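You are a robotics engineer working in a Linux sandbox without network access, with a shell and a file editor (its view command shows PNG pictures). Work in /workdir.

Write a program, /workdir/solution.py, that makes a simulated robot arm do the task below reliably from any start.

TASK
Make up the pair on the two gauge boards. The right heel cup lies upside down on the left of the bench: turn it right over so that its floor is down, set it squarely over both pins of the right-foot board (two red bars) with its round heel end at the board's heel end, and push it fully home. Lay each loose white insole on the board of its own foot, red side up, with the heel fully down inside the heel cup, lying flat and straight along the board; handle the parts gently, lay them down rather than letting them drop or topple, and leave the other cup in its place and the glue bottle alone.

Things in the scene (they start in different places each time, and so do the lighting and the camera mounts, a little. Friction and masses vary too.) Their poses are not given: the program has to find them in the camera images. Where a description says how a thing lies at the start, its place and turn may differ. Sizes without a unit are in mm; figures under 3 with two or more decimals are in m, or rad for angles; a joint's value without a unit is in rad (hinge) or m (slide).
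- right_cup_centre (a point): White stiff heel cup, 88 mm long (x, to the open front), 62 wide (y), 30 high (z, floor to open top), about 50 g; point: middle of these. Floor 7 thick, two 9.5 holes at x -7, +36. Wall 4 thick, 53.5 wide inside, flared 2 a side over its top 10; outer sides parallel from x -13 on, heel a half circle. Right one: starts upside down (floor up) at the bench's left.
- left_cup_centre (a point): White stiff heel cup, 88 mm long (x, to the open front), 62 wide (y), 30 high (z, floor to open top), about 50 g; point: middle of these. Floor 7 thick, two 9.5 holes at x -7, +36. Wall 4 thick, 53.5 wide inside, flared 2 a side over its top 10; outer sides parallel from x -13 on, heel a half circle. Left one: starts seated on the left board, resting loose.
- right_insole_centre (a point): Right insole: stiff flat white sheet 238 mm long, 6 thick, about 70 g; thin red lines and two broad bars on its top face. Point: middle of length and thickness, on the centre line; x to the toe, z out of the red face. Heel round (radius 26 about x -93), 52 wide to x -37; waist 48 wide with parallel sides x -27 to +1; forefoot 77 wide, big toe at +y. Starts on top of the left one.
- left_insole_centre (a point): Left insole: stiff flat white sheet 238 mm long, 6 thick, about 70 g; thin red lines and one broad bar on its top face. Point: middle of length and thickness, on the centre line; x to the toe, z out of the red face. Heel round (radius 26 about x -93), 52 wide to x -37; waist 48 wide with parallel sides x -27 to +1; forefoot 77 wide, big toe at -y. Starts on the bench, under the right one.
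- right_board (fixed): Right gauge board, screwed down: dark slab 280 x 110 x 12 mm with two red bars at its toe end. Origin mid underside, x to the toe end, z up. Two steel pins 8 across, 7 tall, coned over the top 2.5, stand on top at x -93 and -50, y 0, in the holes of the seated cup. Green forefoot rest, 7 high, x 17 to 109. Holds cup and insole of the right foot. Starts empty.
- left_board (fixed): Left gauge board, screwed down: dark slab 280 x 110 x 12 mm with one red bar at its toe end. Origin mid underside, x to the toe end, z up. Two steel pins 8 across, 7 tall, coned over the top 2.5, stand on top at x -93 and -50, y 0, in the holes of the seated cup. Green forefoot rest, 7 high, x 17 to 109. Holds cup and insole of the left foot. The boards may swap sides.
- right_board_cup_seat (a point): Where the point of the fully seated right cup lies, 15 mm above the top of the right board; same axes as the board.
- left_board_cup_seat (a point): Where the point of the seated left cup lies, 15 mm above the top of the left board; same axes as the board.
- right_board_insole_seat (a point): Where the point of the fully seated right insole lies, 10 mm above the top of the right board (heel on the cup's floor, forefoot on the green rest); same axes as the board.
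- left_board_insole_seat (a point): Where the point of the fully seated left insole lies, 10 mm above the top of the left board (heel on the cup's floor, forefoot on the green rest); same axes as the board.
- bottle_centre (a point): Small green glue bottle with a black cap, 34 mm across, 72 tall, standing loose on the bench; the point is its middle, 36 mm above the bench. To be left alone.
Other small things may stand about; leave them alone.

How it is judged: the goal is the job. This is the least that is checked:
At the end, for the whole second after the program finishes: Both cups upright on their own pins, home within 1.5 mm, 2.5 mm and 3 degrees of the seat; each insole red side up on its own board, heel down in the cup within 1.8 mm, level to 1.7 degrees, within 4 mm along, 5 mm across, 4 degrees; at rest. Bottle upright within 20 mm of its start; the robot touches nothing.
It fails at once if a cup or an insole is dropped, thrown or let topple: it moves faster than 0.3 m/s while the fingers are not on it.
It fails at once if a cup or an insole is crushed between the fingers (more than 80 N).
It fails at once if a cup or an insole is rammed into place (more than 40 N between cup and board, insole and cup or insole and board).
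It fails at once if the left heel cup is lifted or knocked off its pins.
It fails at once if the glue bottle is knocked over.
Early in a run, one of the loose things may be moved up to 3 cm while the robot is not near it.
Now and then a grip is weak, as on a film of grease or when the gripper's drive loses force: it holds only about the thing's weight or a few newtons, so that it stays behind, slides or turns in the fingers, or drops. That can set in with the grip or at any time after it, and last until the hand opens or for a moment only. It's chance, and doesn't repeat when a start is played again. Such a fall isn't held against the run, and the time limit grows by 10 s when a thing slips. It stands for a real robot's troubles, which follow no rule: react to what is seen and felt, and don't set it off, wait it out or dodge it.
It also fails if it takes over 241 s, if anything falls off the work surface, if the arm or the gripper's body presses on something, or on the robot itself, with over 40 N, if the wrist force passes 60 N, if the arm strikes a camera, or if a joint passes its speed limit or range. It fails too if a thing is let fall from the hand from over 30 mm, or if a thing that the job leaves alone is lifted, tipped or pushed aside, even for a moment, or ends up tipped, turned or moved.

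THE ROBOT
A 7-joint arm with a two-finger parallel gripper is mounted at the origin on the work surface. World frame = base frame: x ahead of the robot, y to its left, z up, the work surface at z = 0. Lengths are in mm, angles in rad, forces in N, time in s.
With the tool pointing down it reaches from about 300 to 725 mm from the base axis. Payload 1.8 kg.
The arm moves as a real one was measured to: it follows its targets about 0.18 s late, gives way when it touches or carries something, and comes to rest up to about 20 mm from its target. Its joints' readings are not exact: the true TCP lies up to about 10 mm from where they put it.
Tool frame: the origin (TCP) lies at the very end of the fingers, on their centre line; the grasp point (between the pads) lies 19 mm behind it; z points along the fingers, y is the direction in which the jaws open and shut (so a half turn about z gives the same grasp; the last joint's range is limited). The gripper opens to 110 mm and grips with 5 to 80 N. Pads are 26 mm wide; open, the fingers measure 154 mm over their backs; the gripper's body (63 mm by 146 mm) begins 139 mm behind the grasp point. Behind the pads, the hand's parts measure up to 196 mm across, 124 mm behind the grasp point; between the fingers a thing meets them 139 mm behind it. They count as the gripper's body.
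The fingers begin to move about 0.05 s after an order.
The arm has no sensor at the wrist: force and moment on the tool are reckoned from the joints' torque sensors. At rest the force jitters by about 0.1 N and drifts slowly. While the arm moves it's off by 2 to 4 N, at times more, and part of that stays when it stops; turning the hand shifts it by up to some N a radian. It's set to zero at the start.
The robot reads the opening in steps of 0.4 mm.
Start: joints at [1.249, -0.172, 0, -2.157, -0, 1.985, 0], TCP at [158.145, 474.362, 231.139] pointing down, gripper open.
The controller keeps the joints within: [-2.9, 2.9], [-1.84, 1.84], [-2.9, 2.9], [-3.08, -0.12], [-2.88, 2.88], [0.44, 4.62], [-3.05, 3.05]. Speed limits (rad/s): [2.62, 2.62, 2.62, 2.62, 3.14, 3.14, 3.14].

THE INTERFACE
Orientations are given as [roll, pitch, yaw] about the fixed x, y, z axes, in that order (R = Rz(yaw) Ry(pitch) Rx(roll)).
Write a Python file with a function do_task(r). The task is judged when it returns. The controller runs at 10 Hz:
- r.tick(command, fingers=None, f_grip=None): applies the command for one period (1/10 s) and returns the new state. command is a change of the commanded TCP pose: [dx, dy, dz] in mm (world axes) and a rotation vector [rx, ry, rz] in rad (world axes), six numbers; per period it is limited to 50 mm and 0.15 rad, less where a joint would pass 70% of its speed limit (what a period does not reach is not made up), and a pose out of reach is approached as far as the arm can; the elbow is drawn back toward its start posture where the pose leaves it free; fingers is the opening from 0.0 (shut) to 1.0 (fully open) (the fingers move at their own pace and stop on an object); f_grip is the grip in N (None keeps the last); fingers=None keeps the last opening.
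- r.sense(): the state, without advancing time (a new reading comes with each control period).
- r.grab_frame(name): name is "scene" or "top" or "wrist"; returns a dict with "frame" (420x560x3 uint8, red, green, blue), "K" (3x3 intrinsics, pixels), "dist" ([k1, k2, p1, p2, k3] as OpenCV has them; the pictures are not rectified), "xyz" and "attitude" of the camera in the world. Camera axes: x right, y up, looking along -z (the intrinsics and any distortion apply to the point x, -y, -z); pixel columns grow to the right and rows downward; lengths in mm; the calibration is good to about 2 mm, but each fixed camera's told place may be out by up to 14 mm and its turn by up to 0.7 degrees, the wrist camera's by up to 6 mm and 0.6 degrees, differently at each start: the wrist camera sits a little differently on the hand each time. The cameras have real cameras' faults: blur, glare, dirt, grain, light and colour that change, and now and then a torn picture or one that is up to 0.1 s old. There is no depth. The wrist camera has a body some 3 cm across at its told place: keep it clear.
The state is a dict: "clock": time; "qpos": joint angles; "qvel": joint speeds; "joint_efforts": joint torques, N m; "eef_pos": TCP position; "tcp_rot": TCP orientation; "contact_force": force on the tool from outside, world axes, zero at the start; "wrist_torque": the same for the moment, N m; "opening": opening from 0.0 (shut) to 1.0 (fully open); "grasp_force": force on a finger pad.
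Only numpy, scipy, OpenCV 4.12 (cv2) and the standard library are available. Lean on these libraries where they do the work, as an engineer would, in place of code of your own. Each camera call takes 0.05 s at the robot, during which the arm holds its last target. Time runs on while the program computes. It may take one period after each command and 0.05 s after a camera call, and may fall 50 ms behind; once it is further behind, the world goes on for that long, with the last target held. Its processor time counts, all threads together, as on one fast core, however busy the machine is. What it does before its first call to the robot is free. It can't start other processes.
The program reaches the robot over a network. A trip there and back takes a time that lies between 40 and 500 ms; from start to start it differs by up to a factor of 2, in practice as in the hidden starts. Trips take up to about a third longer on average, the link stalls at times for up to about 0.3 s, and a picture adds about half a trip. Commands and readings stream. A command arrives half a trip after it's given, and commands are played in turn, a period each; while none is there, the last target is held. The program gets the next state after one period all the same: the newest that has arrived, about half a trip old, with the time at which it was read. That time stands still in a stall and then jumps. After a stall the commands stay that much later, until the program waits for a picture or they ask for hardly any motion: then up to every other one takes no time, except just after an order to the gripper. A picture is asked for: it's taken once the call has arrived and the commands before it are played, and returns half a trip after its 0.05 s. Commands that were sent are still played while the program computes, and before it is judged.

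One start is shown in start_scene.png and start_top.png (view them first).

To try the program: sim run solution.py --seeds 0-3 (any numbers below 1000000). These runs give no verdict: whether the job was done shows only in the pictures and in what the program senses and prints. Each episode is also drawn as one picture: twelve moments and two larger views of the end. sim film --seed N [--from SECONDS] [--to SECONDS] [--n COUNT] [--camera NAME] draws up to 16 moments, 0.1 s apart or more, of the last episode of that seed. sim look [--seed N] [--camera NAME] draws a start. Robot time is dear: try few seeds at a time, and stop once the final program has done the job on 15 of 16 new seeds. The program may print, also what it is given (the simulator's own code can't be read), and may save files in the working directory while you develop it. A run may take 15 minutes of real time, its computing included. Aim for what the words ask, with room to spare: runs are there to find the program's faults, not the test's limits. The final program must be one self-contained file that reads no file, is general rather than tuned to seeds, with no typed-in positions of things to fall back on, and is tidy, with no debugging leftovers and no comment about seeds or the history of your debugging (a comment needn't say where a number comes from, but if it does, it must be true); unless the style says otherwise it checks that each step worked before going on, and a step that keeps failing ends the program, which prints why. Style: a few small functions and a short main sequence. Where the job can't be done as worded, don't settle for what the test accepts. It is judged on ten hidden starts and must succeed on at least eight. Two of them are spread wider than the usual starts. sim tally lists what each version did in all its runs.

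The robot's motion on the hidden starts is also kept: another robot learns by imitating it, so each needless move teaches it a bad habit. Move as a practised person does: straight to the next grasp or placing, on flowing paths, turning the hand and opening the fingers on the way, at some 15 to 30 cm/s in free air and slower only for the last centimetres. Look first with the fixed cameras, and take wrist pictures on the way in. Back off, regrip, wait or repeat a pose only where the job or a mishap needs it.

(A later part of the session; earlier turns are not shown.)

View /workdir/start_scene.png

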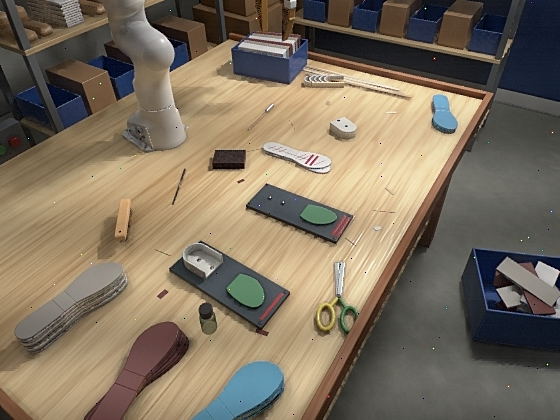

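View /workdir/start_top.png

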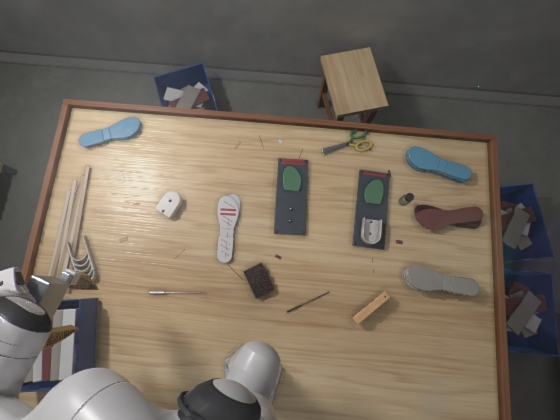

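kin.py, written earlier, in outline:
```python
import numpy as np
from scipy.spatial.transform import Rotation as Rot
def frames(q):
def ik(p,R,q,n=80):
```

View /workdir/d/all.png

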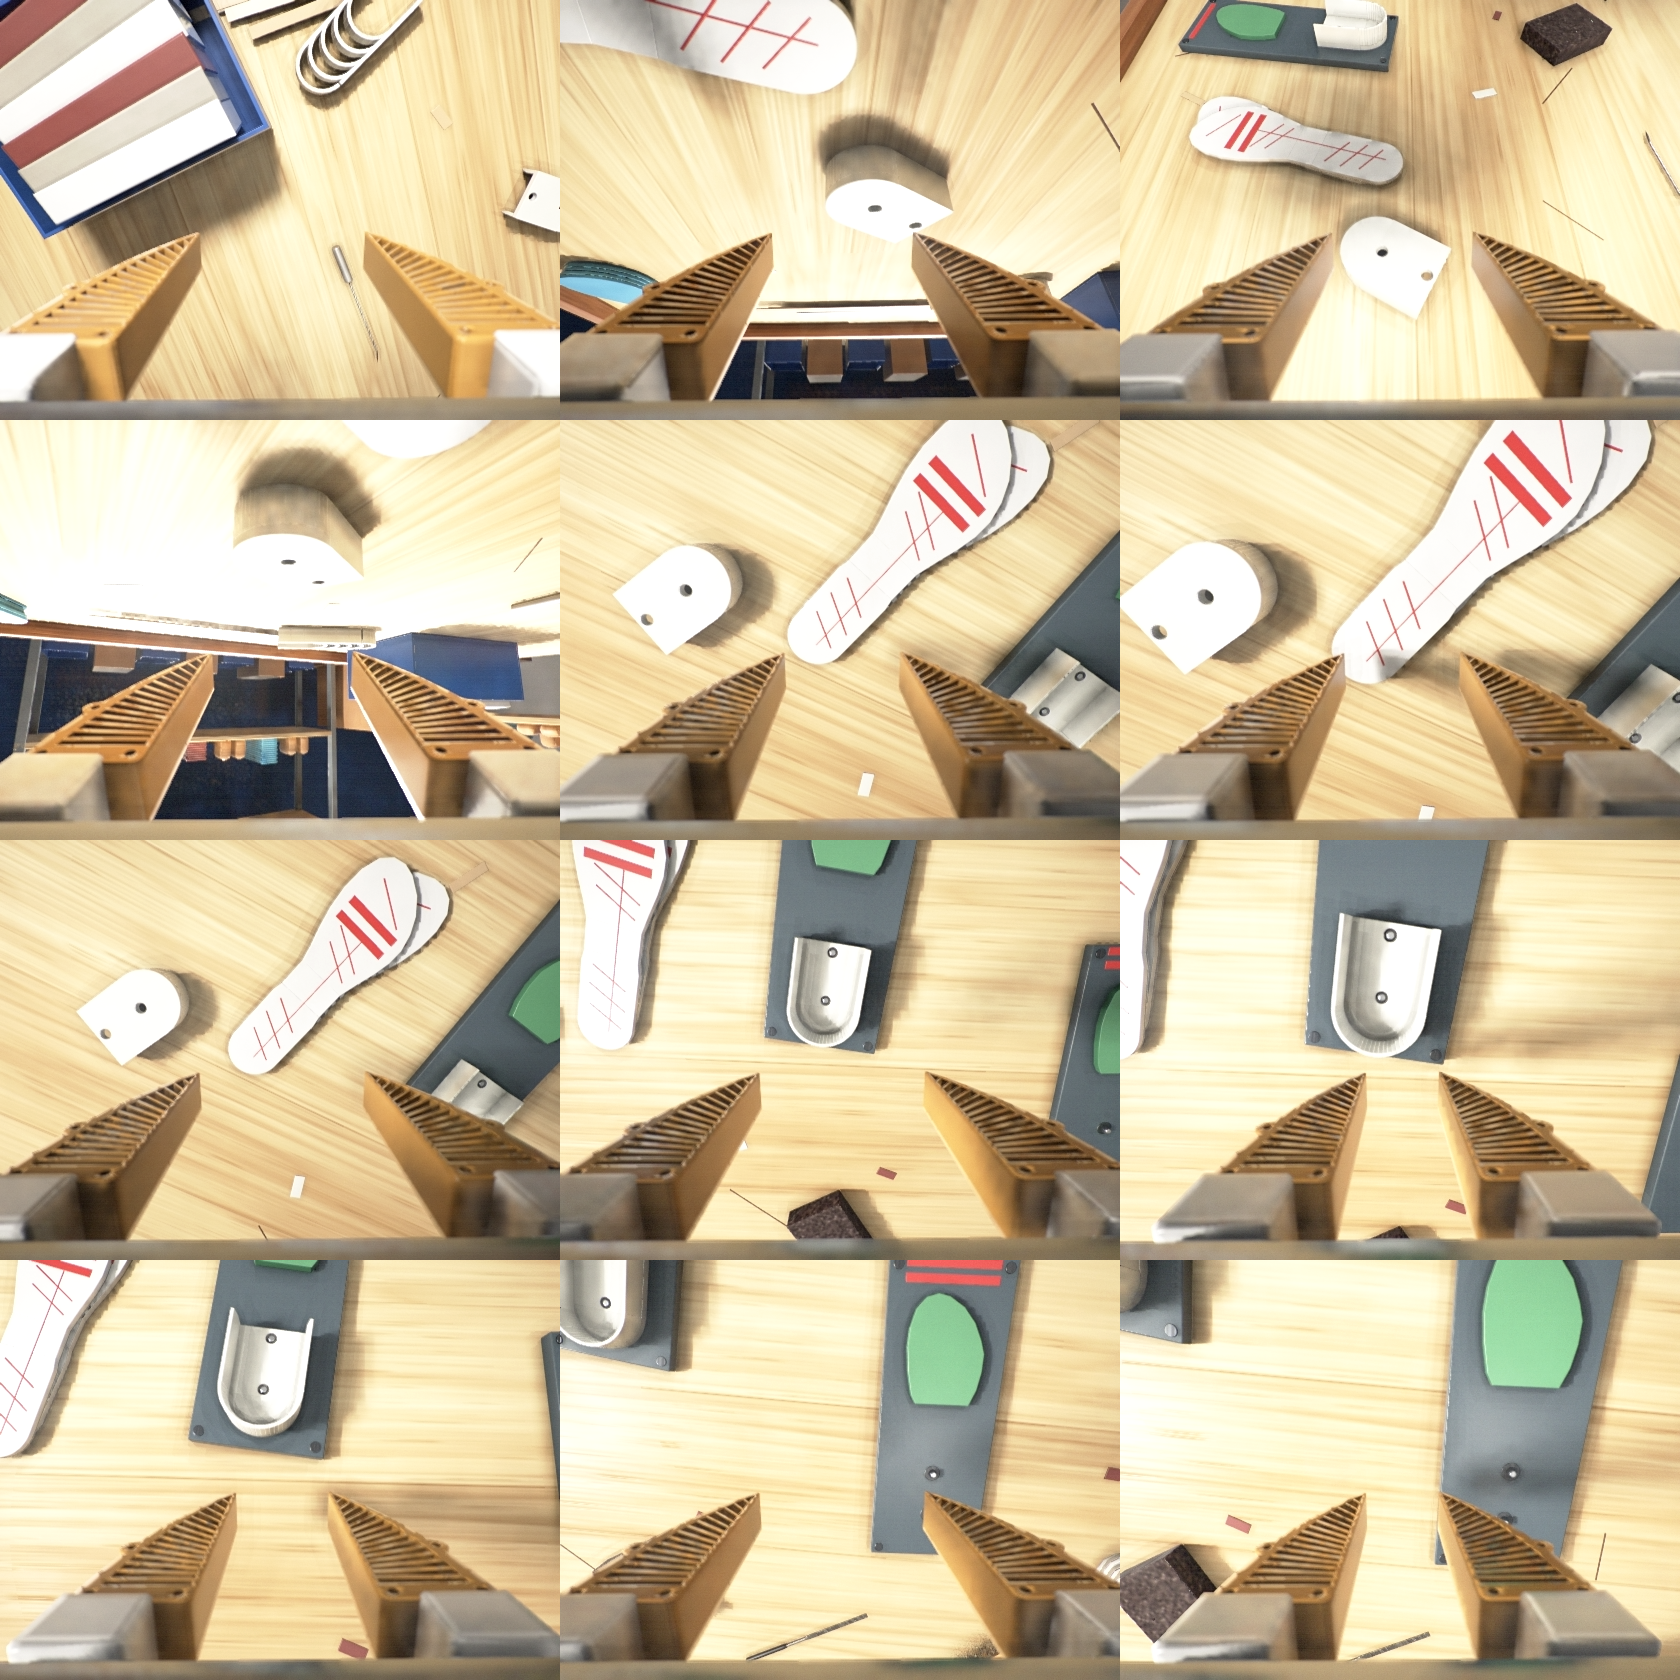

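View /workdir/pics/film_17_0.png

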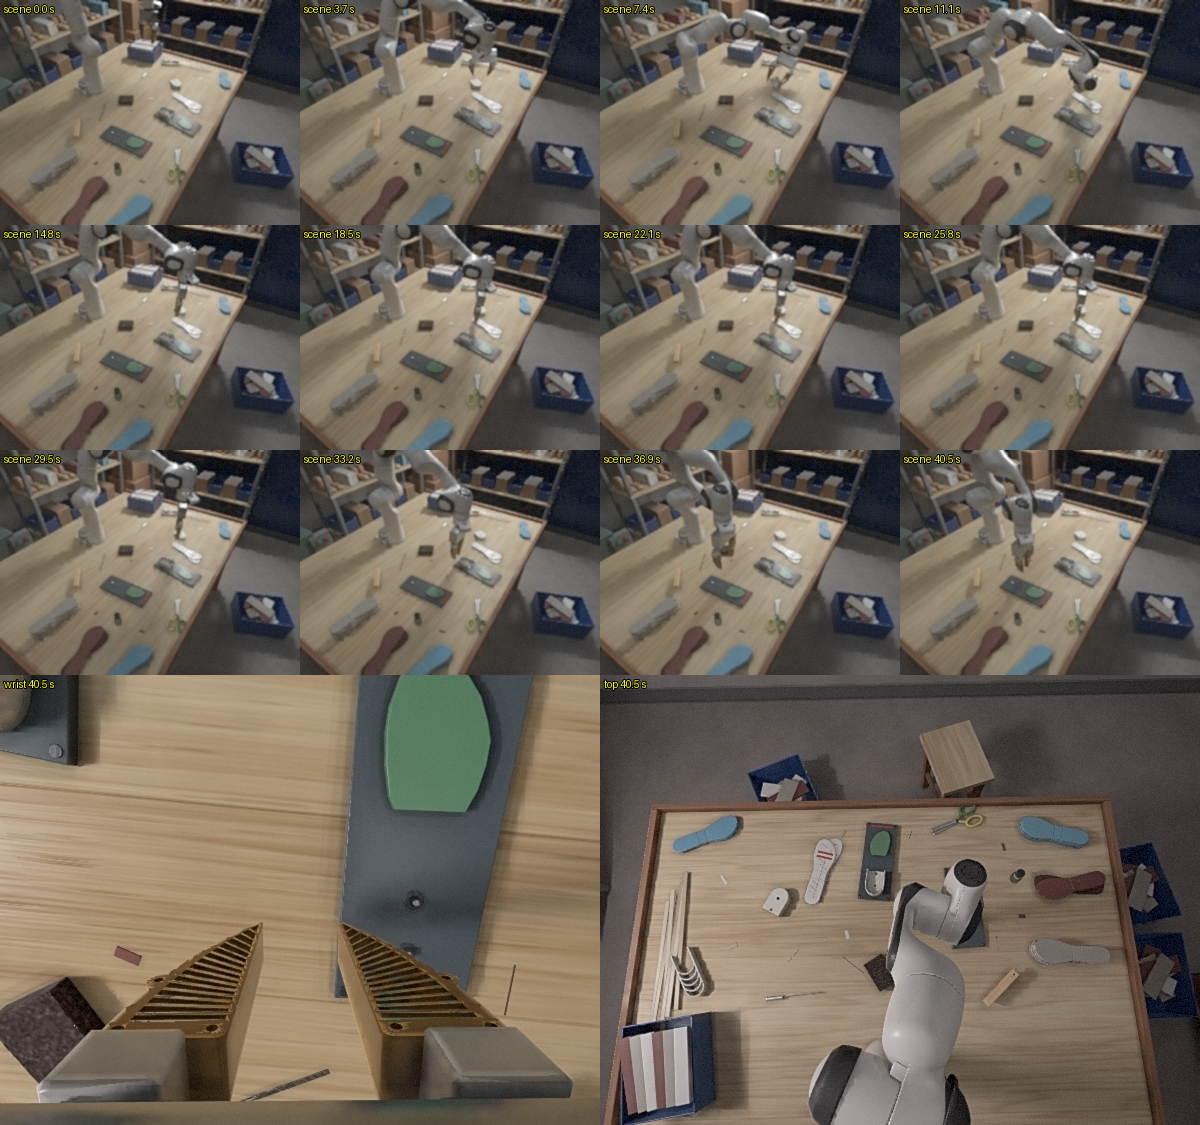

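```bash
cd /workdir; cat > ex2.py <<'E'
import numpy as np,pickle,time
from scipy.spatial.transform import Rotation as Rot
def hand(yaw,tilt): return Rot.from_euler('ZYX',[np.radians(yaw),-np.radians(tilt),np.pi])
def do_task(r):
    s=r.sense(); P=s['eef_pos'].copy(); R=Rot.from_euler('xyz',s['tcp_rot']); log=[];pics=[]
    def step(p,Rn,f=None):
        nonlocal P,R
        s=r.tick(np.r_[p-P,(Rn*R.inv()).as_rotvec()],f);P,R=np.array(p,float),Rn
        log.append((P.copy(),R.as_matrix(),s));return s
    def go(p,Rn,f=None,v=200,hold=8,pic=False,T=.3):
        p=np.array(p,float);p0,R0=P,R;w=(Rn*R0.inv()).as_rotvec()
        n=int(np.ceil(15*max(np.linalg.norm(p-p0)/v,np.linalg.norm(w)/.6,T)))
        for i in range(1,n+1):
            u=i/n;u=u*u*(3-2*u);step(p0+u*(p-p0),Rot.from_rotvec(u*w)*R0,f)
        for i in range(hold): step(P,R)
        if pic: pics.append((r.grab_frame('wrist'),r.sense(),len(log)))
    go([590,200,110],hand(-12,0),pic=True)
    go([600,190,50],hand(-12,0),.65,pic=True)
    go([600,-10,110],hand(-8,0),1,pic=True)
    go([490,-280,110],hand(0,0),pic=True)
    go([500,-280,50],hand(0,0),pic=True)
    go([410,-280,60],hand(0,22),pic=True)
    go([430,130,80],hand(0,0),.3)
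    for d in ([25,0,0],[-25,0,0],[0,25,0],[0,-25,0],[0,0,25],[0,0,-25]):
        go(P+d,R,T=.8,hold=6)
    for d in ([.1,0,0],[-.1,0,0],[0,0,.1],[0,0,-.1]):
        go(P,Rot.from_rotvec(d)*R,T=.6,hold=5)
    go([430,130,30],R,pic=True)
    f0=r.sense()['contact_force'][2]
    for i in range(50):
        if step(P+[0,0,-1.5],R)['contact_force'][2]-f0>12:break
    go(P,R,pic=True)
    go(P+[0,0,50],R)
    pickle.dump((log,pics),open('d/ex2.pkl','wb'))
E
sim run ex2.py --seeds 0
cat > v3.py <<'E'
import pickle,cv2,numpy as np
from scipy.spatial.transform import Rotation as Rot
np.set_printoptions(precision=2,suppress=True,linewidth=200)
log,pics=pickle.load(open('d/ex2.pkl','rb'))
im=[p[0]['frame'] for p in pics];im+=im[:1]
cv2.imwrite('d/all.png',np.vstack([np.hstack(im[i:i+3]) for i in range(0,9,3)])[...,::-1])
for i,(P,R,s) in list(enumerate(log))[-60:]:
    e=(Rot.from_euler('xyz',s['tcp_rot'])*Rot.from_matrix(R).inv()).as_rotvec()
    print(i,round(s['clock'],2),P[2].round(1),s['eef_pos'],np.degrees(e),s['contact_force'])
E
python3 v3.py; python3 -c "import matplotlib; print('mpl')"
```

View /workdir/d/all.png

```text
seed 0: ran (46.28 s)
  peaks (forces smoothed over 0.04 s; joint_speed as a share of its limit): {'wrist_N': 17.18, 'joint_speed': 0.43}
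seed 0 drawn, picture: /workdir/pics/film_18_0.png
1 run
360 38.08 30.0 [424.26 129.21  27.22] [0.02 1.1  0.92] [ 2.81 -2.7  -0.53]
361 38.21 30.0 [424.36 129.24  27.25] [0.02 1.09 0.92] [ 3.23 -3.21 -0.59]
362 38.65 28.5 [424.38 129.25  27.25] [0.02 1.08 0.92] [ 3.38 -3.12 -0.71]
363 38.71 27.0 [424.38 129.25  27.25] [0.02 1.08 0.92] [ 3.36 -3.01 -0.56]
364 38.81 25.5 [424.38 129.25  27.25] [0.02 1.08 0.92] [ 3.29 -3.13 -0.65]
365 38.94 24.0 [424.59 129.31  27.3 ] [0.03 1.05 0.92] [ 3.8  -2.68 -0.99]
366 39.06 22.5 [424.97 129.42  27.4 ] [0.05 0.99 0.92] [ 3.21 -2.67 -0.54]
367 39.16 21.0 [425.16 129.47  27.44] [0.06 0.96 0.92] [ 3.09 -2.23 -0.49]
368 39.26 19.5 [425.45 129.56  27.48] [0.07 0.91 0.92] [ 2.97 -2.51 -0.47]
369 39.33 18.0 [425.71 129.63  27.33] [0.08 0.87 0.92] [ 2.84 -2.52 -0.54]
370 39.46 16.5 [426.1  129.75  26.2 ] [0.1  0.83 0.92] [ 3.17 -2.72  0.05]
371 39.53 15.0 [426.24 129.79  25.15] [0.1  0.82 0.92] [ 3.11 -2.43 -0.06]
372 39.63 13.5 [426.35 129.83  23.5 ] [0.1  0.84 0.92] [ 3.04 -2.41  0.59]
373 39.73 12.0 [426.43 129.85  21.78] [0.09 0.85 0.92] [ 3.28 -2.68  0.73]
374 39.86 10.5 [426.54 129.88  19.73] [0.09 0.87 0.91] [ 2.94 -1.99  0.78]
375 39.96 9.0 [426.64 129.91  18.2 ] [0.09 0.87 0.91] [ 3.06 -2.27  0.18]
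376 40.06 7.5 [426.76 129.95  16.73] [0.09 0.87 0.91] [ 3.09 -2.86 -0.63]
377 40.14 6.0 [426.86 129.98  15.52] [0.09 0.88 0.91] [ 2.99 -3.07 -0.31]
378 40.26 4.5 [427.   130.02  13.82] [0.09 0.88 0.91] [ 3.29 -3.64 -0.06]
379 40.36 3.0 [427.11 130.05  12.35] [0.09 0.88 0.91] [ 3.33 -2.97 -0.08]
380 40.45 1.5 [427.18 130.08  10.97] [0.09 0.88 0.91] [ 2.67 -2.54  0.51]
381 40.55 0.0 [427.22 130.09   9.46] [0.09 0.88 0.91] [ 3.3  -2.42  0.28]
382 40.66 -1.5 [427.24 130.09   7.81] [0.09 0.88 0.9 ] [ 3.41 -1.97  0.93]
383 40.76 -3.0 [427.25 130.1    6.29] [0.09 0.88 0.9 ] [ 2.83 -2.1   0.38]
384 40.83 -4.5 [427.26 130.1    5.16] [0.09 0.88 0.9 ] [ 2.59 -2.08 -0.01]
385 40.96 -6.0 [427.32 130.11   3.31] [0.09 0.88 0.9 ] [ 1.64 -2.55  2.56]
386 41.04 -7.5 [427.38 130.13   3.02] [0.09 0.87 0.9 ] [ 0.74 -2.6   6.21]
387 41.16 -9.0 [427.38 130.13   3.02] [0.09 0.87 0.9 ] [ 1.   -2.96  5.96]
388 41.26 -10.5 [427.39 130.14   3.  ] [0.1  0.86 0.9 ] [ 0.89 -2.82  5.96]
389 41.34 -12.0 [427.4  130.14   2.94] [0.1  0.85 0.9 ] [ 0.74 -2.83  6.69]
390 41.46 -13.5 [427.42 130.14   2.83] [0.11 0.82 0.9 ] [ 0.31 -2.93  8.22]
391 41.57 -15.0 [427.43 130.14   2.75] [0.11 0.79 0.9 ] [-0.19 -2.73  9.67]
392 41.65 -16.5 [427.44 130.14   2.68] [0.12 0.78 0.9 ] [-0.62 -2.74 10.54]
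393 41.76 -18.0 [427.45 130.14   2.6 ] [0.12 0.76 0.89] [-1.07 -2.67 12.  ]
394 41.84 -18.0 [427.46 130.14   2.54] [0.13 0.74 0.89] [-1.42 -2.88 12.92]
395 41.96 -18.0 [427.47 130.14   2.46] [0.14 0.72 0.89] [-1.67 -3.09 14.64]
396 42.06 -18.0 [427.48 130.14   2.39] [0.14 0.7  0.89] [-2.09 -3.25 15.64]
397 42.16 -18.0 [427.49 130.14   2.35] [0.14 0.69 0.88] [-2.24 -3.21 16.25]
398 42.25 -18.0 [427.49 130.14   2.35] [0.14 0.69 0.88] [-2.25 -3.27 16.25]
399 42.37 -18.0 [427.49 130.14   2.35] [0.14 0.69 0.88] [-2.29 -3.27 16.41]
400 42.45 -18.0 [427.49 130.14   2.35] [0.14 0.69 0.88] [-2.24 -3.35 16.34]
401 42.51 -18.0 [427.49 130.14   2.35] [0.14 0.69 0.88] [-2.23 -3.34 16.36]
402 42.63 -18.0 [427.49 130.14   2.35] [0.14 0.69 0.88] [-2.37 -3.31 16.37]
403 42.76 -18.0 [427.49 130.14   2.35] [0.14 0.69 0.88] [-2.34 -3.31 16.35]
404 42.85 -18.0 [427.49 130.14   2.35] [0.14 0.69 0.88] [-2.26 -3.34 16.42]
405 42.94 -18.0 [427.49 130.14   2.35] [0.14 0.69 0.88] [-2.34 -3.2  16.31]
406 43.06 -18.0 [427.49 130.14   2.35] [0.14 0.69 0.88] [-2.29 -3.3  16.36]
407 43.56 -12.8 [427.49 130.14   2.35] [0.14 0.69 0.88] [-2.24 -3.12 16.51]
408 43.64 -0.4 [427.49 130.14   2.35] [0.14 0.69 0.88] [-2.26 -3.22 16.49]
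409 43.75 14.4 [427.49 130.14   2.35] [0.14 0.69 0.88] [-2.52 -3.2  16.33]
410 43.82 26.8 [427.49 130.14   2.35] [0.14 0.69 0.88] [-2.24 -3.11 16.43]
411 43.88 32.0 [427.54 130.16   2.43] [0.15 0.68 0.88] [-2.2  -3.36 15.12]
412 44.05 32.0 [428.41 130.41   3.7 ] [0.19 0.52 0.88] [ 2.53 -4.05 -0.51]
413 44.12 32.0 [429.82 130.82   5.72] [0.26 0.27 0.89] [ 3.42 -3.72 -2.15]
414 44.25 32.0 [432.21 131.51  12.99] [ 0.38 -0.14  0.89] [ 3.14 -4.21 -0.94]
415 44.35 32.0 [433.2  131.8   19.84] [ 0.44 -0.36  0.9 ] [ 1.61 -3.41 -1.41]
416 44.45 32.0 [434.04 132.04  24.76] [ 0.5  -0.58  0.9 ] [ 2.76 -3.31 -1.14]
417 44.53 32.0 [434.46 132.16  26.7 ] [ 0.52 -0.68  0.9 ] [ 3.07 -2.92 -0.91]
418 44.62 32.0 [434.56 132.19  27.05] [ 0.53 -0.7   0.9 ] [ 2.55 -3.52 -1.09]
419 44.75 32.0 [434.4  132.14  27.01] [ 0.52 -0.67  0.9 ] [ 2.38 -3.05 -1.11]
Traceback (most recent call last):
  File "<string>", line 1, in <module>
    import matplotlib; print('mpl')
    ^^^^^^^^^^^^^^^^^
ModuleNotFoundError: No module named 'matplotlib'
```

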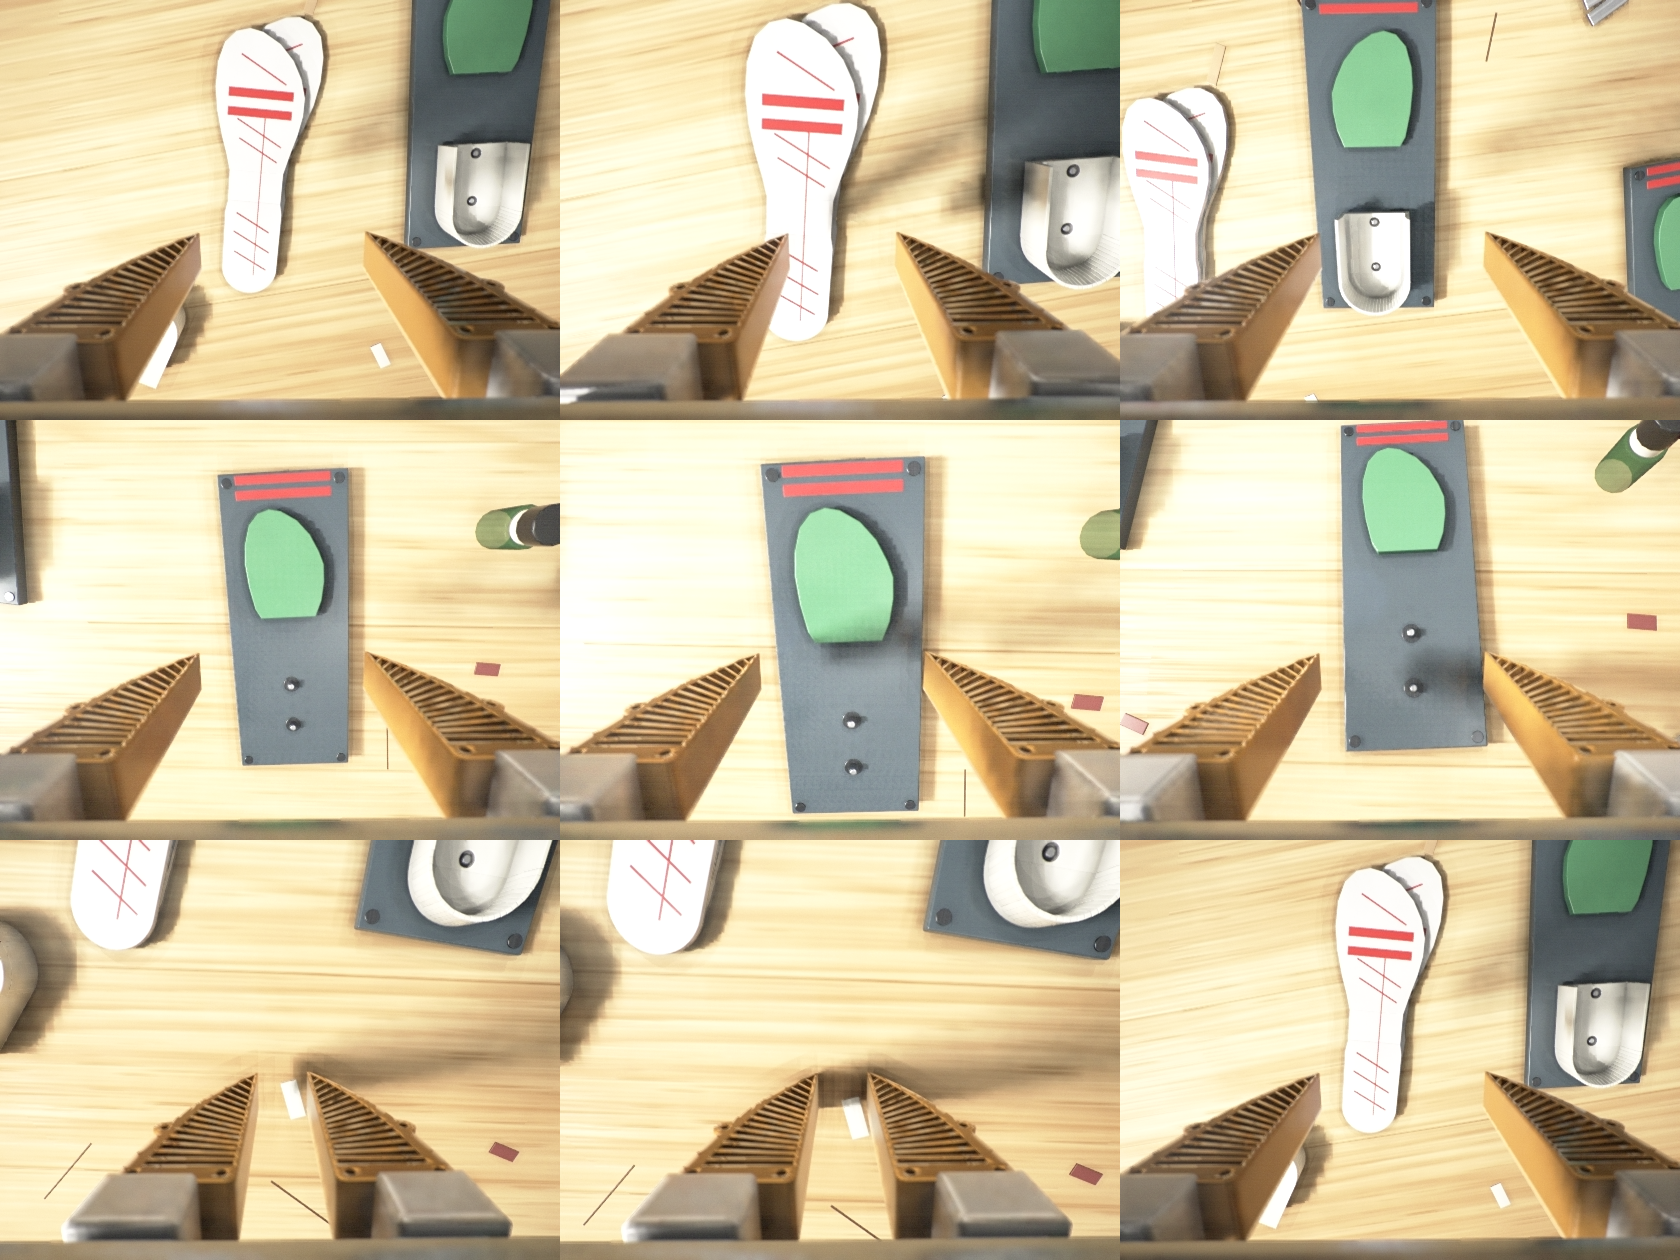

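```bash
cd /workdir; cat > plot.py <<'E'
import cv2,numpy as np
def plot(rows,fn,W=1800,H=180):
    cols=[(200,0,0),(0,0,220),(0,150,0),(0,0,0),(200,0,200)];out=[]
    for name,ys in rows:
        im=np.full((H,W,3),255,'u1');lo=min(np.nanmin(y) for y in ys);hi=max(np.nanmax(y) for y in ys)+1e-9
        f=lambda y:(H-5-(y-lo)/(hi-lo)*(H-10))
        cv2.line(im,(0,int(f(0))),(W,int(f(0))),(200,200,200))
        for k in range(0,len(ys[0]),50):
            x=int(k*W/len(ys[0]));cv2.line(im,(x,0),(x,H),(230,230,230));cv2.putText(im,str(k),(x,H-4),0,.35,(90,90,90))
        for y,c in zip(ys,cols):
            cv2.polylines(im,[np.c_[np.arange(len(y))*W/len(y),f(np.array(y))].astype('i4')],False,c,1,cv2.LINE_AA)
        cv2.putText(im,'%s %.3g..%.3g'%(name,lo,hi),(5,15),0,.5,(0,0,0));im[-1]=0;out.append(im)
    cv2.imwrite(fn,np.vstack(out))
E
cat > id.py <<'E'
import pickle,numpy as np
from kin import *
from plot import plot
from scipy.optimize import least_squares
np.set_printoptions(precision=3,suppress=True,linewidth=200)
log,pics=pickle.load(open('d/ex2.pkl','rb'))
log=log[:384]
q=np.array([l[2]['qpos'] for l in log]);t=np.array([l[2]['clock'] for l in log]);qv=np.array([l[2]['qvel'] for l in log])
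def jac(q):
    F=frames(q);T=F[-1];t=T[:3,3]+348.3*T[:3,2]
    return t,T[:3,:3],np.array([np.r_[np.cross(f[:3,2],t-f[:3,3])/1000,f[:3,2]] for f in F]).T
def targets(k,w):
    x=q[0].copy();out=[]
    for P,R,s in log:
        for it in range(3):
            p,Rc,J=jac(x);e=np.r_[(P-p)/1000,Rot.from_matrix(R@Rc.T).as_rotvec()];Ji=np.linalg.pinv(J)
            x=x+Ji@e+(k*(np.eye(7)-Ji@J)@(w*(Q0-x)) if it==0 else 0)
        out.append(x)
    return np.array(out)
seg=np.searchsorted([p[2] for p in pics],np.arange(len(log)),side='right')
tc=np.arange(len(log))*.1
for s in set(seg): tc[seg==s]+=np.median((t-tc)[seg==s])
def resid(k,w,d=.4):
    qt=targets(k,w)
    return q-np.array([np.interp(t-d,tc,qt[:,j]) for j in range(7)]).T,qt
if __name__=='__main__':
  for w in (np.ones(7),np.eye(7)[2],np.array([0,1,1,1,1,1,0.]),np.array([0,0,1,0,1,0,0.])):
    for k in (0,.01,.02,.05,.1,.2,.4):
        print(w,k,resid(k,w)[0].std(0))
E
python3 id.py
```

```text
[1. 1. 1. 1. 1. 1. 1.] 0 [0.291 0.031 0.3   0.023 0.112 0.028 0.087]
[1. 1. 1. 1. 1. 1. 1.] 0.01 [0.155 0.032 0.161 0.024 0.127 0.029 0.095]
[1. 1. 1. 1. 1. 1. 1.] 0.02 [0.156 0.034 0.16  0.024 0.138 0.03  0.102]
[1. 1. 1. 1. 1. 1. 1.] 0.05 [0.184 0.037 0.189 0.024 0.156 0.031 0.116]
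[1. 1. 1. 1. 1. 1. 1.] 0.1 [0.207 0.041 0.215 0.025 0.177 0.033 0.13 ]
[1. 1. 1. 1. 1. 1. 1.] 0.2 [0.222 0.047 0.234 0.025 0.201 0.034 0.147]
[1. 1. 1. 1. 1. 1. 1.] 0.4 [0.229 0.052 0.245 0.025 0.218 0.034 0.159]
[0. 0. 1. 0. 0. 0. 0.] 0 [0.291 0.031 0.3   0.023 0.112 0.028 0.087]
[0. 0. 1. 0. 0. 0. 0.] 0.01 [0.231 0.024 0.236 0.022 0.068 0.025 0.058]
[0. 0. 1. 0. 0. 0. 0.] 0.02 [0.166 0.022 0.169 0.022 0.043 0.024 0.041]
[0. 0. 1. 0. 0. 0. 0.] 0.05 [0.045 0.021 0.046 0.022 0.014 0.023 0.023]
[0. 0. 1. 0. 0. 0. 0.] 0.1 [0.043 0.022 0.044 0.021 0.015 0.022 0.023]
[0. 0. 1. 0. 0. 0. 0.] 0.2 [0.1   0.023 0.102 0.021 0.025 0.022 0.029]
[0. 0. 1. 0. 0. 0. 0.] 0.4 [0.133 0.023 0.135 0.021 0.034 0.022 0.035]
[0. 1. 1. 1. 1. 1. 0.] 0 [0.291 0.031 0.3   0.023 0.112 0.028 0.087]
[0. 1. 1. 1. 1. 1. 0.] 0.01 [0.223 0.024 0.228 0.022 0.064 0.025 0.055]
[0. 1. 1. 1. 1. 1. 0.] 0.02 [0.152 0.022 0.155 0.022 0.039 0.024 0.038]
[0. 1. 1. 1. 1. 1. 0.] 0.05 [0.028 0.021 0.028 0.022 0.014 0.023 0.023]
[0. 1. 1. 1. 1. 1. 0.] 0.1 [0.056 0.022 0.056 0.021 0.018 0.022 0.025]
[0. 1. 1. 1. 1. 1. 0.] 0.2 [0.109 0.023 0.11  0.021 0.029 0.022 0.031]
[0. 1. 1. 1. 1. 1. 0.] 0.4 [0.137 0.023 0.139 0.021 0.038 0.022 0.037]
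[0. 0. 1. 0. 1. 0. 0.] 0 [0.291 0.031 0.3   0.023 0.112 0.028 0.087]
[0. 0. 1. 0. 1. 0. 0.] 0.01 [0.222 0.024 0.227 0.022 0.067 0.025 0.057]
[0. 0. 1. 0. 1. 0. 0.] 0.02 [0.152 0.022 0.155 0.022 0.042 0.024 0.04 ]
[0. 0. 1. 0. 1. 0. 0.] 0.05 [0.029 0.022 0.029 0.022 0.018 0.023 0.025]
[0. 0. 1. 0. 1. 0. 0.] 0.1 [0.061 0.022 0.061 0.022 0.021 0.022 0.027]
[0. 0. 1. 0. 1. 0. 0.] 0.2 [0.112 0.023 0.114 0.022 0.032 0.022 0.034]
[0. 0. 1. 0. 1. 0. 0.] 0.4 [0.14  0.023 0.143 0.022 0.041 0.022 0.039]
```

```bash
cd /workdir; cat > id2.py <<'E'
from id import *
# dynamic sim: joint = deadband + lag
def sim(qt,d,tau,dl,b,tau2=.04):
    ts=np.arange(0,t[-1]+.1,.02);u=np.array([np.interp(ts-d,tc,qt[:,j]) for j in range(7)]).T
    x=q[0].copy();v=np.zeros(7);o=[]
    for ui in u:
        e=ui+b-x
        vd=np.sign(e)*np.maximum(np.abs(e)-dl,0)/tau
        v=v+(vd-v)*min(1,.02/tau2);x=x+v*.02;o.append(x)
    o=np.array(o);return np.array([np.interp(t,ts,o[:,j]) for j in range(7)]).T
def f(p):
    w=np.r_[p[0],p[1],p[2],0,p[3],0,0]
    return (sim(targets(1,w),p[4],p[5:12],p[12:19],p[19:26])-q).ravel()
p=np.r_[0,0,.07,0,.2,[.15]*7,[.008]*7,[0]*7]
s=least_squares(f,p,x_scale=np.r_[[.01]*4,.05,[.05]*7,[.003]*14],max_nfev=12,loss='soft_l1',f_scale=.003);p=s.x
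np.set_printoptions(precision=4)
print(p[:5],p[5:12],p[12:19],p[19:],sep='\n');e=s.fun.reshape(-1,7);print(e.std(0))
qt=targets(1,np.r_[p[0],p[1],p[2],0,p[3],0,0]);m=np.array([np.interp(t-p[4]-p[5+j],tc,qt[:,j]) for j in range(7)]).T
plot([('j%d'%(j+1),[m[:,j]-q[:,j],e[:,j],np.clip(qv[:,j]*.1,-.02,.02)]) for j in range(7)],'d/a.png')
E
time python3 id2.py
```

View /workdir/d/a.png

```text
[-0.0001  0.0682  0.067   0.016   0.3143]
[0.0554 0.2023 0.1087 0.1747 0.0877 0.105  0.0952]
[0.0082 0.0149 0.0072 0.0205 0.0165 0.0265 0.0212]
[ 0.0002  0.0116 -0.002  -0.0037 -0.005   0.0035 -0.0064]
[0.0046 0.0077 0.0041 0.0064 0.0056 0.0079 0.0078]
/workdir/id2.py:8: RuntimeWarning: overflow encountered in divide
  vd=np.sign(e)*np.maximum(np.abs(e)-dl,0)/tau
/workdir/id2.py:9: RuntimeWarning: invalid value encountered in subtract
  v=v+(vd-v)*min(1,.02/tau2);x=x+v*.02;o.append(x)

real	1m19.577s
user	1m22.451s
sys	0m0.061s
```

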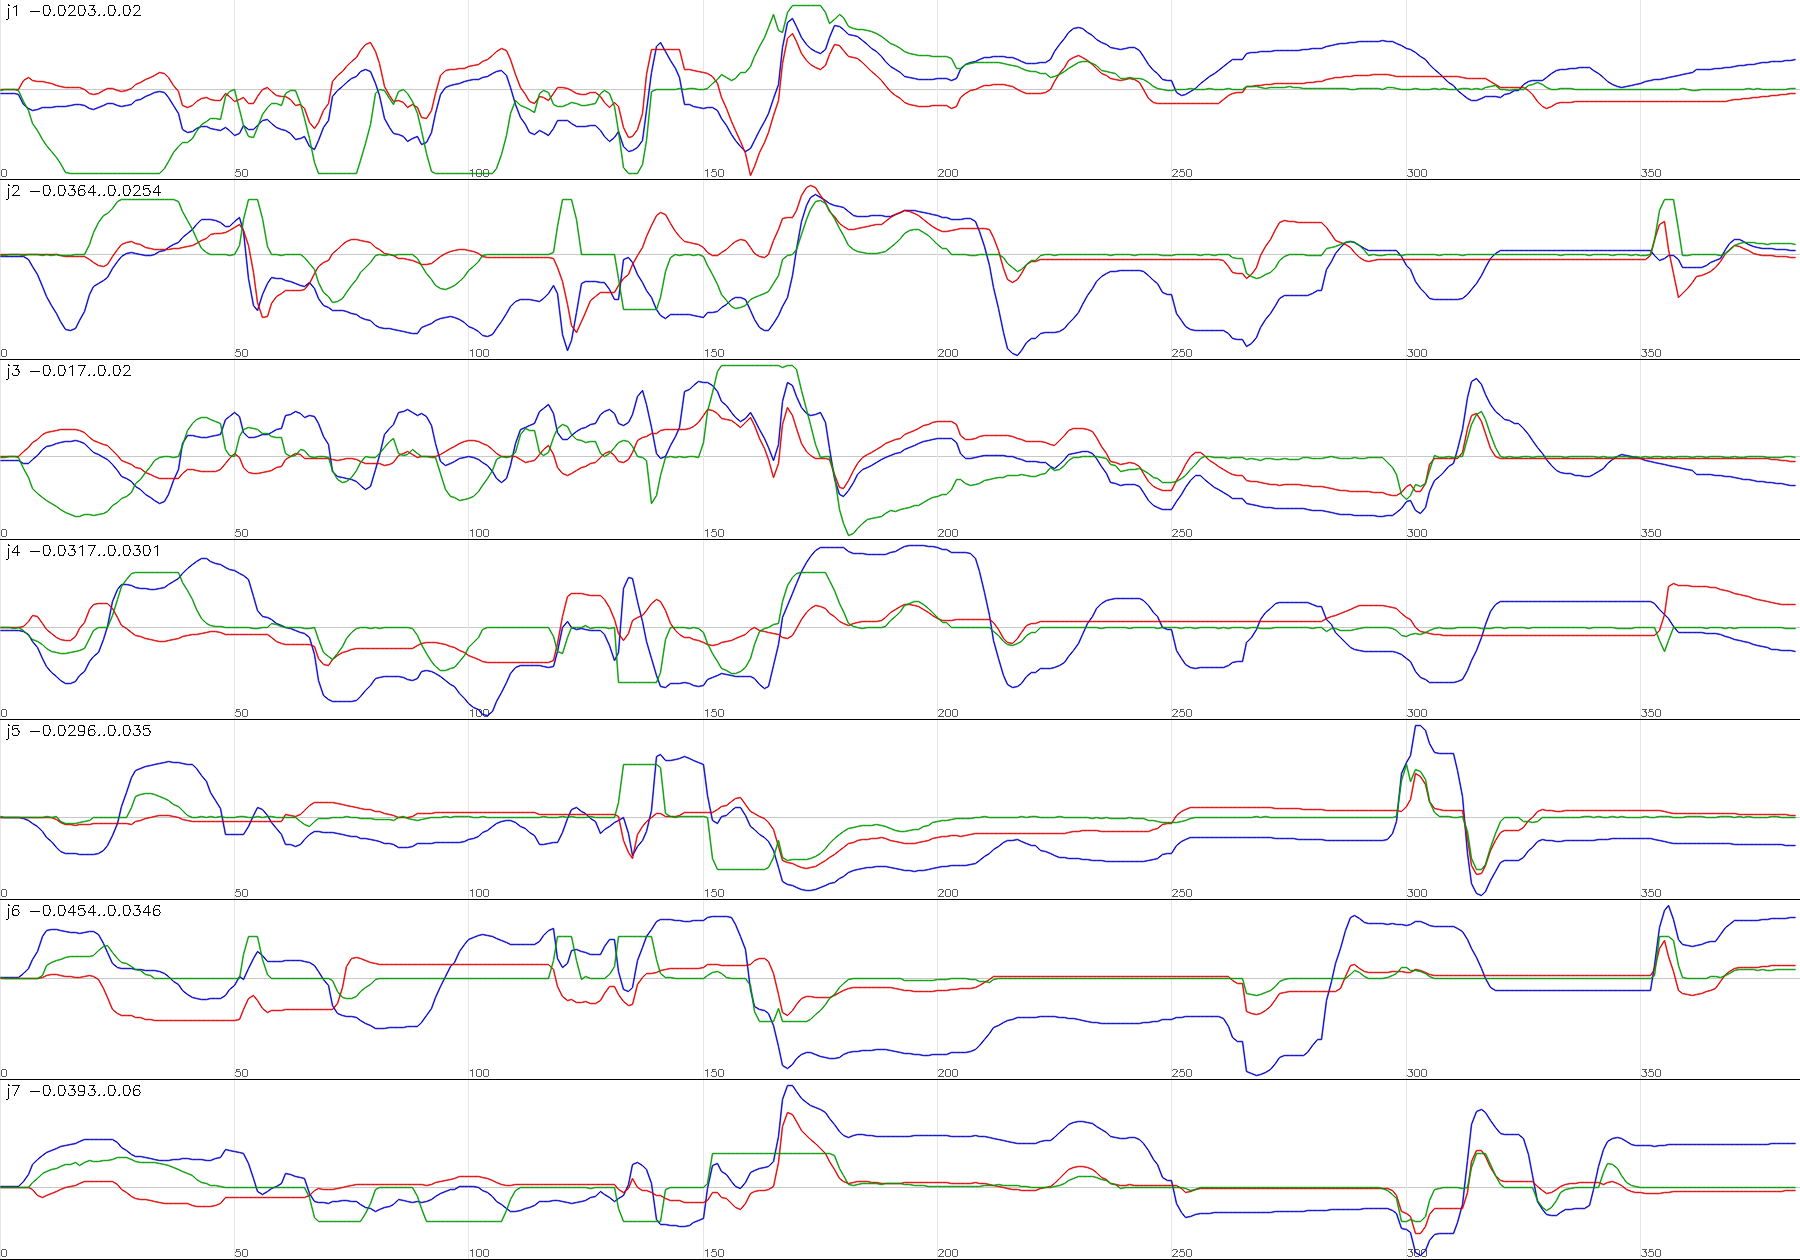

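```bash
cd /workdir; cat > id3.py <<'E'
from id import *
np.set_printoptions(precision=3)
def jf(q,L):
    F=frames(q);T=F[-1];t=T[:3,3]+L*T[:3,2]
    return np.array([np.r_[np.cross(f[:3,2],t-f[:3,3])/1000,f[:3,2]] for f in F]).T
J0=np.array([jf(x,0) for x in q]);J1=np.array([jf(x,1000) for x in q])-J0
from functools import lru_cache
@lru_cache(None)
def tg(w): return targets(1,np.array(w))
def tau(p):
    qt=tg(tuple(np.r_[0,p[0:5],0]));d=p[5];L=p[6]
    e=np.array([np.interp(t-d,tc,qt[:,j]) for j in range(7)]).T-q
    J=J0+L*J1
    K=np.einsum('nki,k,nkj->nij',J,np.repeat(p[7:9],3),J)+np.diag([40,30,50,25,35,25,10])
    D=np.einsum('nki,k,nkj->nij',J,np.repeat(p[9:11],3),J)+np.diag(p[11:18])
    return np.einsum('nij,nj->ni',K,e)-np.einsum('nij,nj->ni',D,qv)
mov=(np.abs(qv)>.012)
ok=np.ones(len(q),bool)
for pp in pics: ok[max(0,pp[2]-1):pp[2]+4]=False
def f(p):
    T=tau(p)-p[25:32]
    return (np.where(mov,T-p[18:25]*np.sign(qv),np.sign(T)*np.maximum(0,np.abs(T)-p[18:25]))[ok]/np.array([2,2,2,2,1,1,.5])).ravel()
p=np.r_[.06,.06,.03,.03,.03,.25,.107,750,15,37,2,[4,6,5,5,3,2,1],[.7]*7,[0]*7]
s=least_squares(f,p,x_scale=np.r_[[.01]*5,.03,.05,100,3,10,1,[1]*7,[.2]*14],max_nfev=15,loss='soft_l1',f_scale=.1);p=s.x
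print(p[:5],p[5:11],p[11:18],p[18:25],p[25:],s.fun.reshape(-1,7).std(0),sep='\n')
T=tau(p)
plot([('j%d'%(j+1),[T[:,j],np.where(mov[:,j],p[25+j]+p[18+j]*np.sign(qv[:,j]),p[25+j])]) for j in range(7)],'d/a.png')
E
time python3 id3.py
```

View /workdir/d/a.png

```text
[0.058 0.069 0.043 0.031 0.02 ]
[ 0.343  0.271 30.993  2.841 -7.059  0.061]
[4.274 3.951 4.446 3.602 1.238 0.577 0.424]
[0.408 0.632 0.579 0.647 0.749 0.856 0.288]
[ 0.147 -0.265 -0.153  0.108 -0.008 -0.152  0.077]
[0.081 0.096 0.083 0.052 0.143 0.115 0.149]

real	0m27.497s
user	0m31.670s
sys	0m0.181s
```

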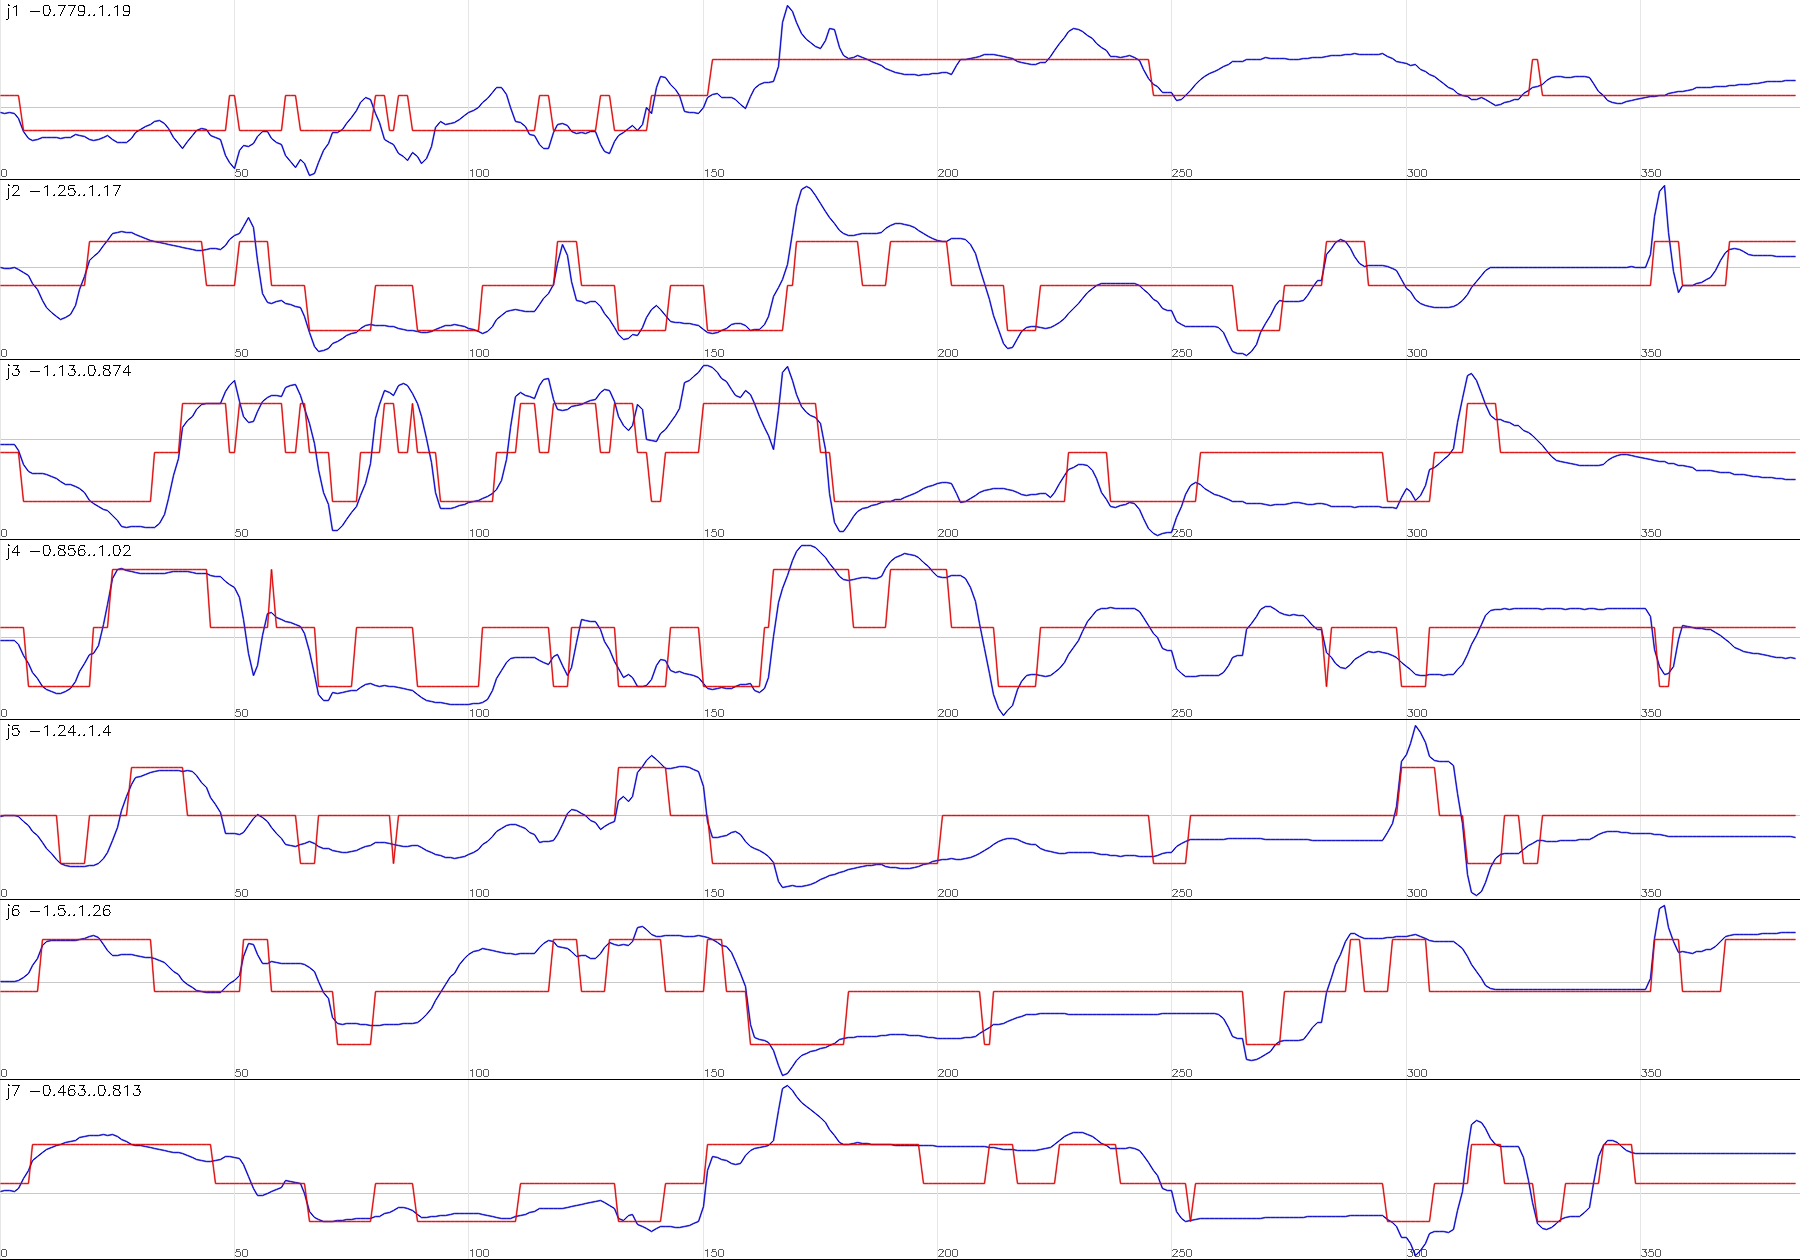

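```bash
cd /workdir; cat > id4.py <<'E'
from id import *
import sys
np.set_printoptions(precision=3)
def jf(q,L):
    F=frames(q);T=F[-1];t=T[:3,3]+L*T[:3,2]
    return np.array([np.r_[np.cross(f[:3,2],t-f[:3,3])/1000,f[:3,2]] for f in F]).T
dt=.02;ts=np.arange(0,t[-1]+.1,dt)
qi=np.array([np.interp(ts,t,q[:,j]) for j in range(7)]).T
J0=np.array([jf(x,0) for x in qi]);J1=np.array([jf(x,1000) for x in qi])-J0
from functools import lru_cache
@lru_cache(None)
def tg(w): return targets(1,np.array(w))
Mi=np.array([1,1,1,.7,.15,.15,.1])
def simb(Ps):
    B=len(Ps);U=[]
    for p in Ps:
        qt=tg(tuple(np.r_[0,p[0:5],0]));U.append(np.array([np.interp(ts-p[5],tc,qt[:,j]) for j in range(7)]).T)
    U=np.array(U);x=np.tile(q[0],(B,1));v=np.zeros((B,7));o=[];I=np.eye(7)
    kx=np.repeat(Ps[:,7:9],3,1);dx=np.repeat(Ps[:,9:11],3,1);M=Mi*Ps[:,32:33]
    for i in range(len(ts)):
        J=J0[i]+Ps[:,6,None,None]*J1[i];Jt=J.transpose(0,2,1)
        K=Jt@(kx[...,None]*J)+I*Ps[:,None,33:40];A=Jt@(dx[...,None]*J)+I*(Ps[:,11:18]+M/dt)[:,None]+K*dt
        r=(K@(U[:,i]-x)[...,None])[...,0]-Ps[:,25:32]+M*v/dt
        for it in range(3):
            for j in range(7):
                z=r[:,j]-(A[:,j]*v).sum(1)+A[:,j,j]*v[:,j]
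                v[:,j]=np.sign(z)*np.maximum(0,np.abs(z)-Ps[:,18+j])/A[:,j,j]
        x=x+v*dt;o.append(x)
    o=np.array(o)
    from scipy.interpolate import interp1d
    return interp1d(ts,o,axis=0)(t).transpose(1,0,2)
ok=np.ones(len(q),bool)
p0=np.r_[.06,.065,.04,.03,.02,.25,.107,750,15,37,2,[4,6,5,5,3,2,1],[1.5]*4,[.9,.9,.4],[0]*7,1,[40,30,50,25,35,25,10]]
sc=np.r_[[.01]*5,.03,.05,100,3,10,1,[1]*7,[.3]*14,.3,[3]*7]
def f(p): return np.r_[(simb(p[None])[0]-q).ravel(),(p-p0)/sc*.002]
def jj(p):
    Ps=np.vstack([p,p+np.diag(sc*.05)]);o=simb(Ps).reshape(len(Ps),-1)
    return np.vstack([((o[1:]-o[0])/(sc*.05)[:,None]).T,np.diag(.002/sc)])
s=least_squares(f,p0,jj,x_scale=sc,max_nfev=20,loss='soft_l1',f_scale=.002);p=s.x
e=s.fun[:-len(p)].reshape(-1,7)
print(p[:5],p[5:11],p[11:18],p[18:25],p[25:32],p[32:],1000*e.std(0),1000*np.median(abs(e),0),sep='\n')
np.save('d/par.npy',p)
plot([('j%d'%(j+1),[e[:,j]]) for j in range(7)],'d/a.png',H=100)
E
time OMP_NUM_THREADS=1 python3 id4.py
```

```text
[ 0.056  0.07   0.113  0.028 -0.   ]
[  0.281   0.135 277.84   15.453  25.865   2.193]
[6.316 5.458 6.759 6.298 2.748 1.214 1.005]
[0.651 0.934 0.563 0.827 0.749 0.787 0.491]
[ 0.19  -0.602  0.072  0.358  0.178 -0.043  0.054]
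[ 0.895 53.75  28.062 39.653 24.024 30.481 22.265 11.59 ]
[3.315 5.063 2.865 3.392 3.387 4.004 6.551]
[1.515 2.063 1.026 0.868 0.76  0.878 1.318]
/workdir/id4.py:23: RuntimeWarning: overflow encountered in add
  r=(K@(U[:,i]-x)[...,None])[...,0]-Ps[:,25:32]+M*v/dt
numpy/_core/_methods.py:51: RuntimeWarning: overflow encountered in reduce
  return umr_sum(a, axis, dtype, out, keepdims, initial, where)
numpy/_core/_methods.py:51: RuntimeWarning: invalid value encountered in reduce
  return umr_sum(a, axis, dtype, out, keepdims, initial, where)

real	0m43.666s
user	0m43.455s
sys	0m0.127s
```

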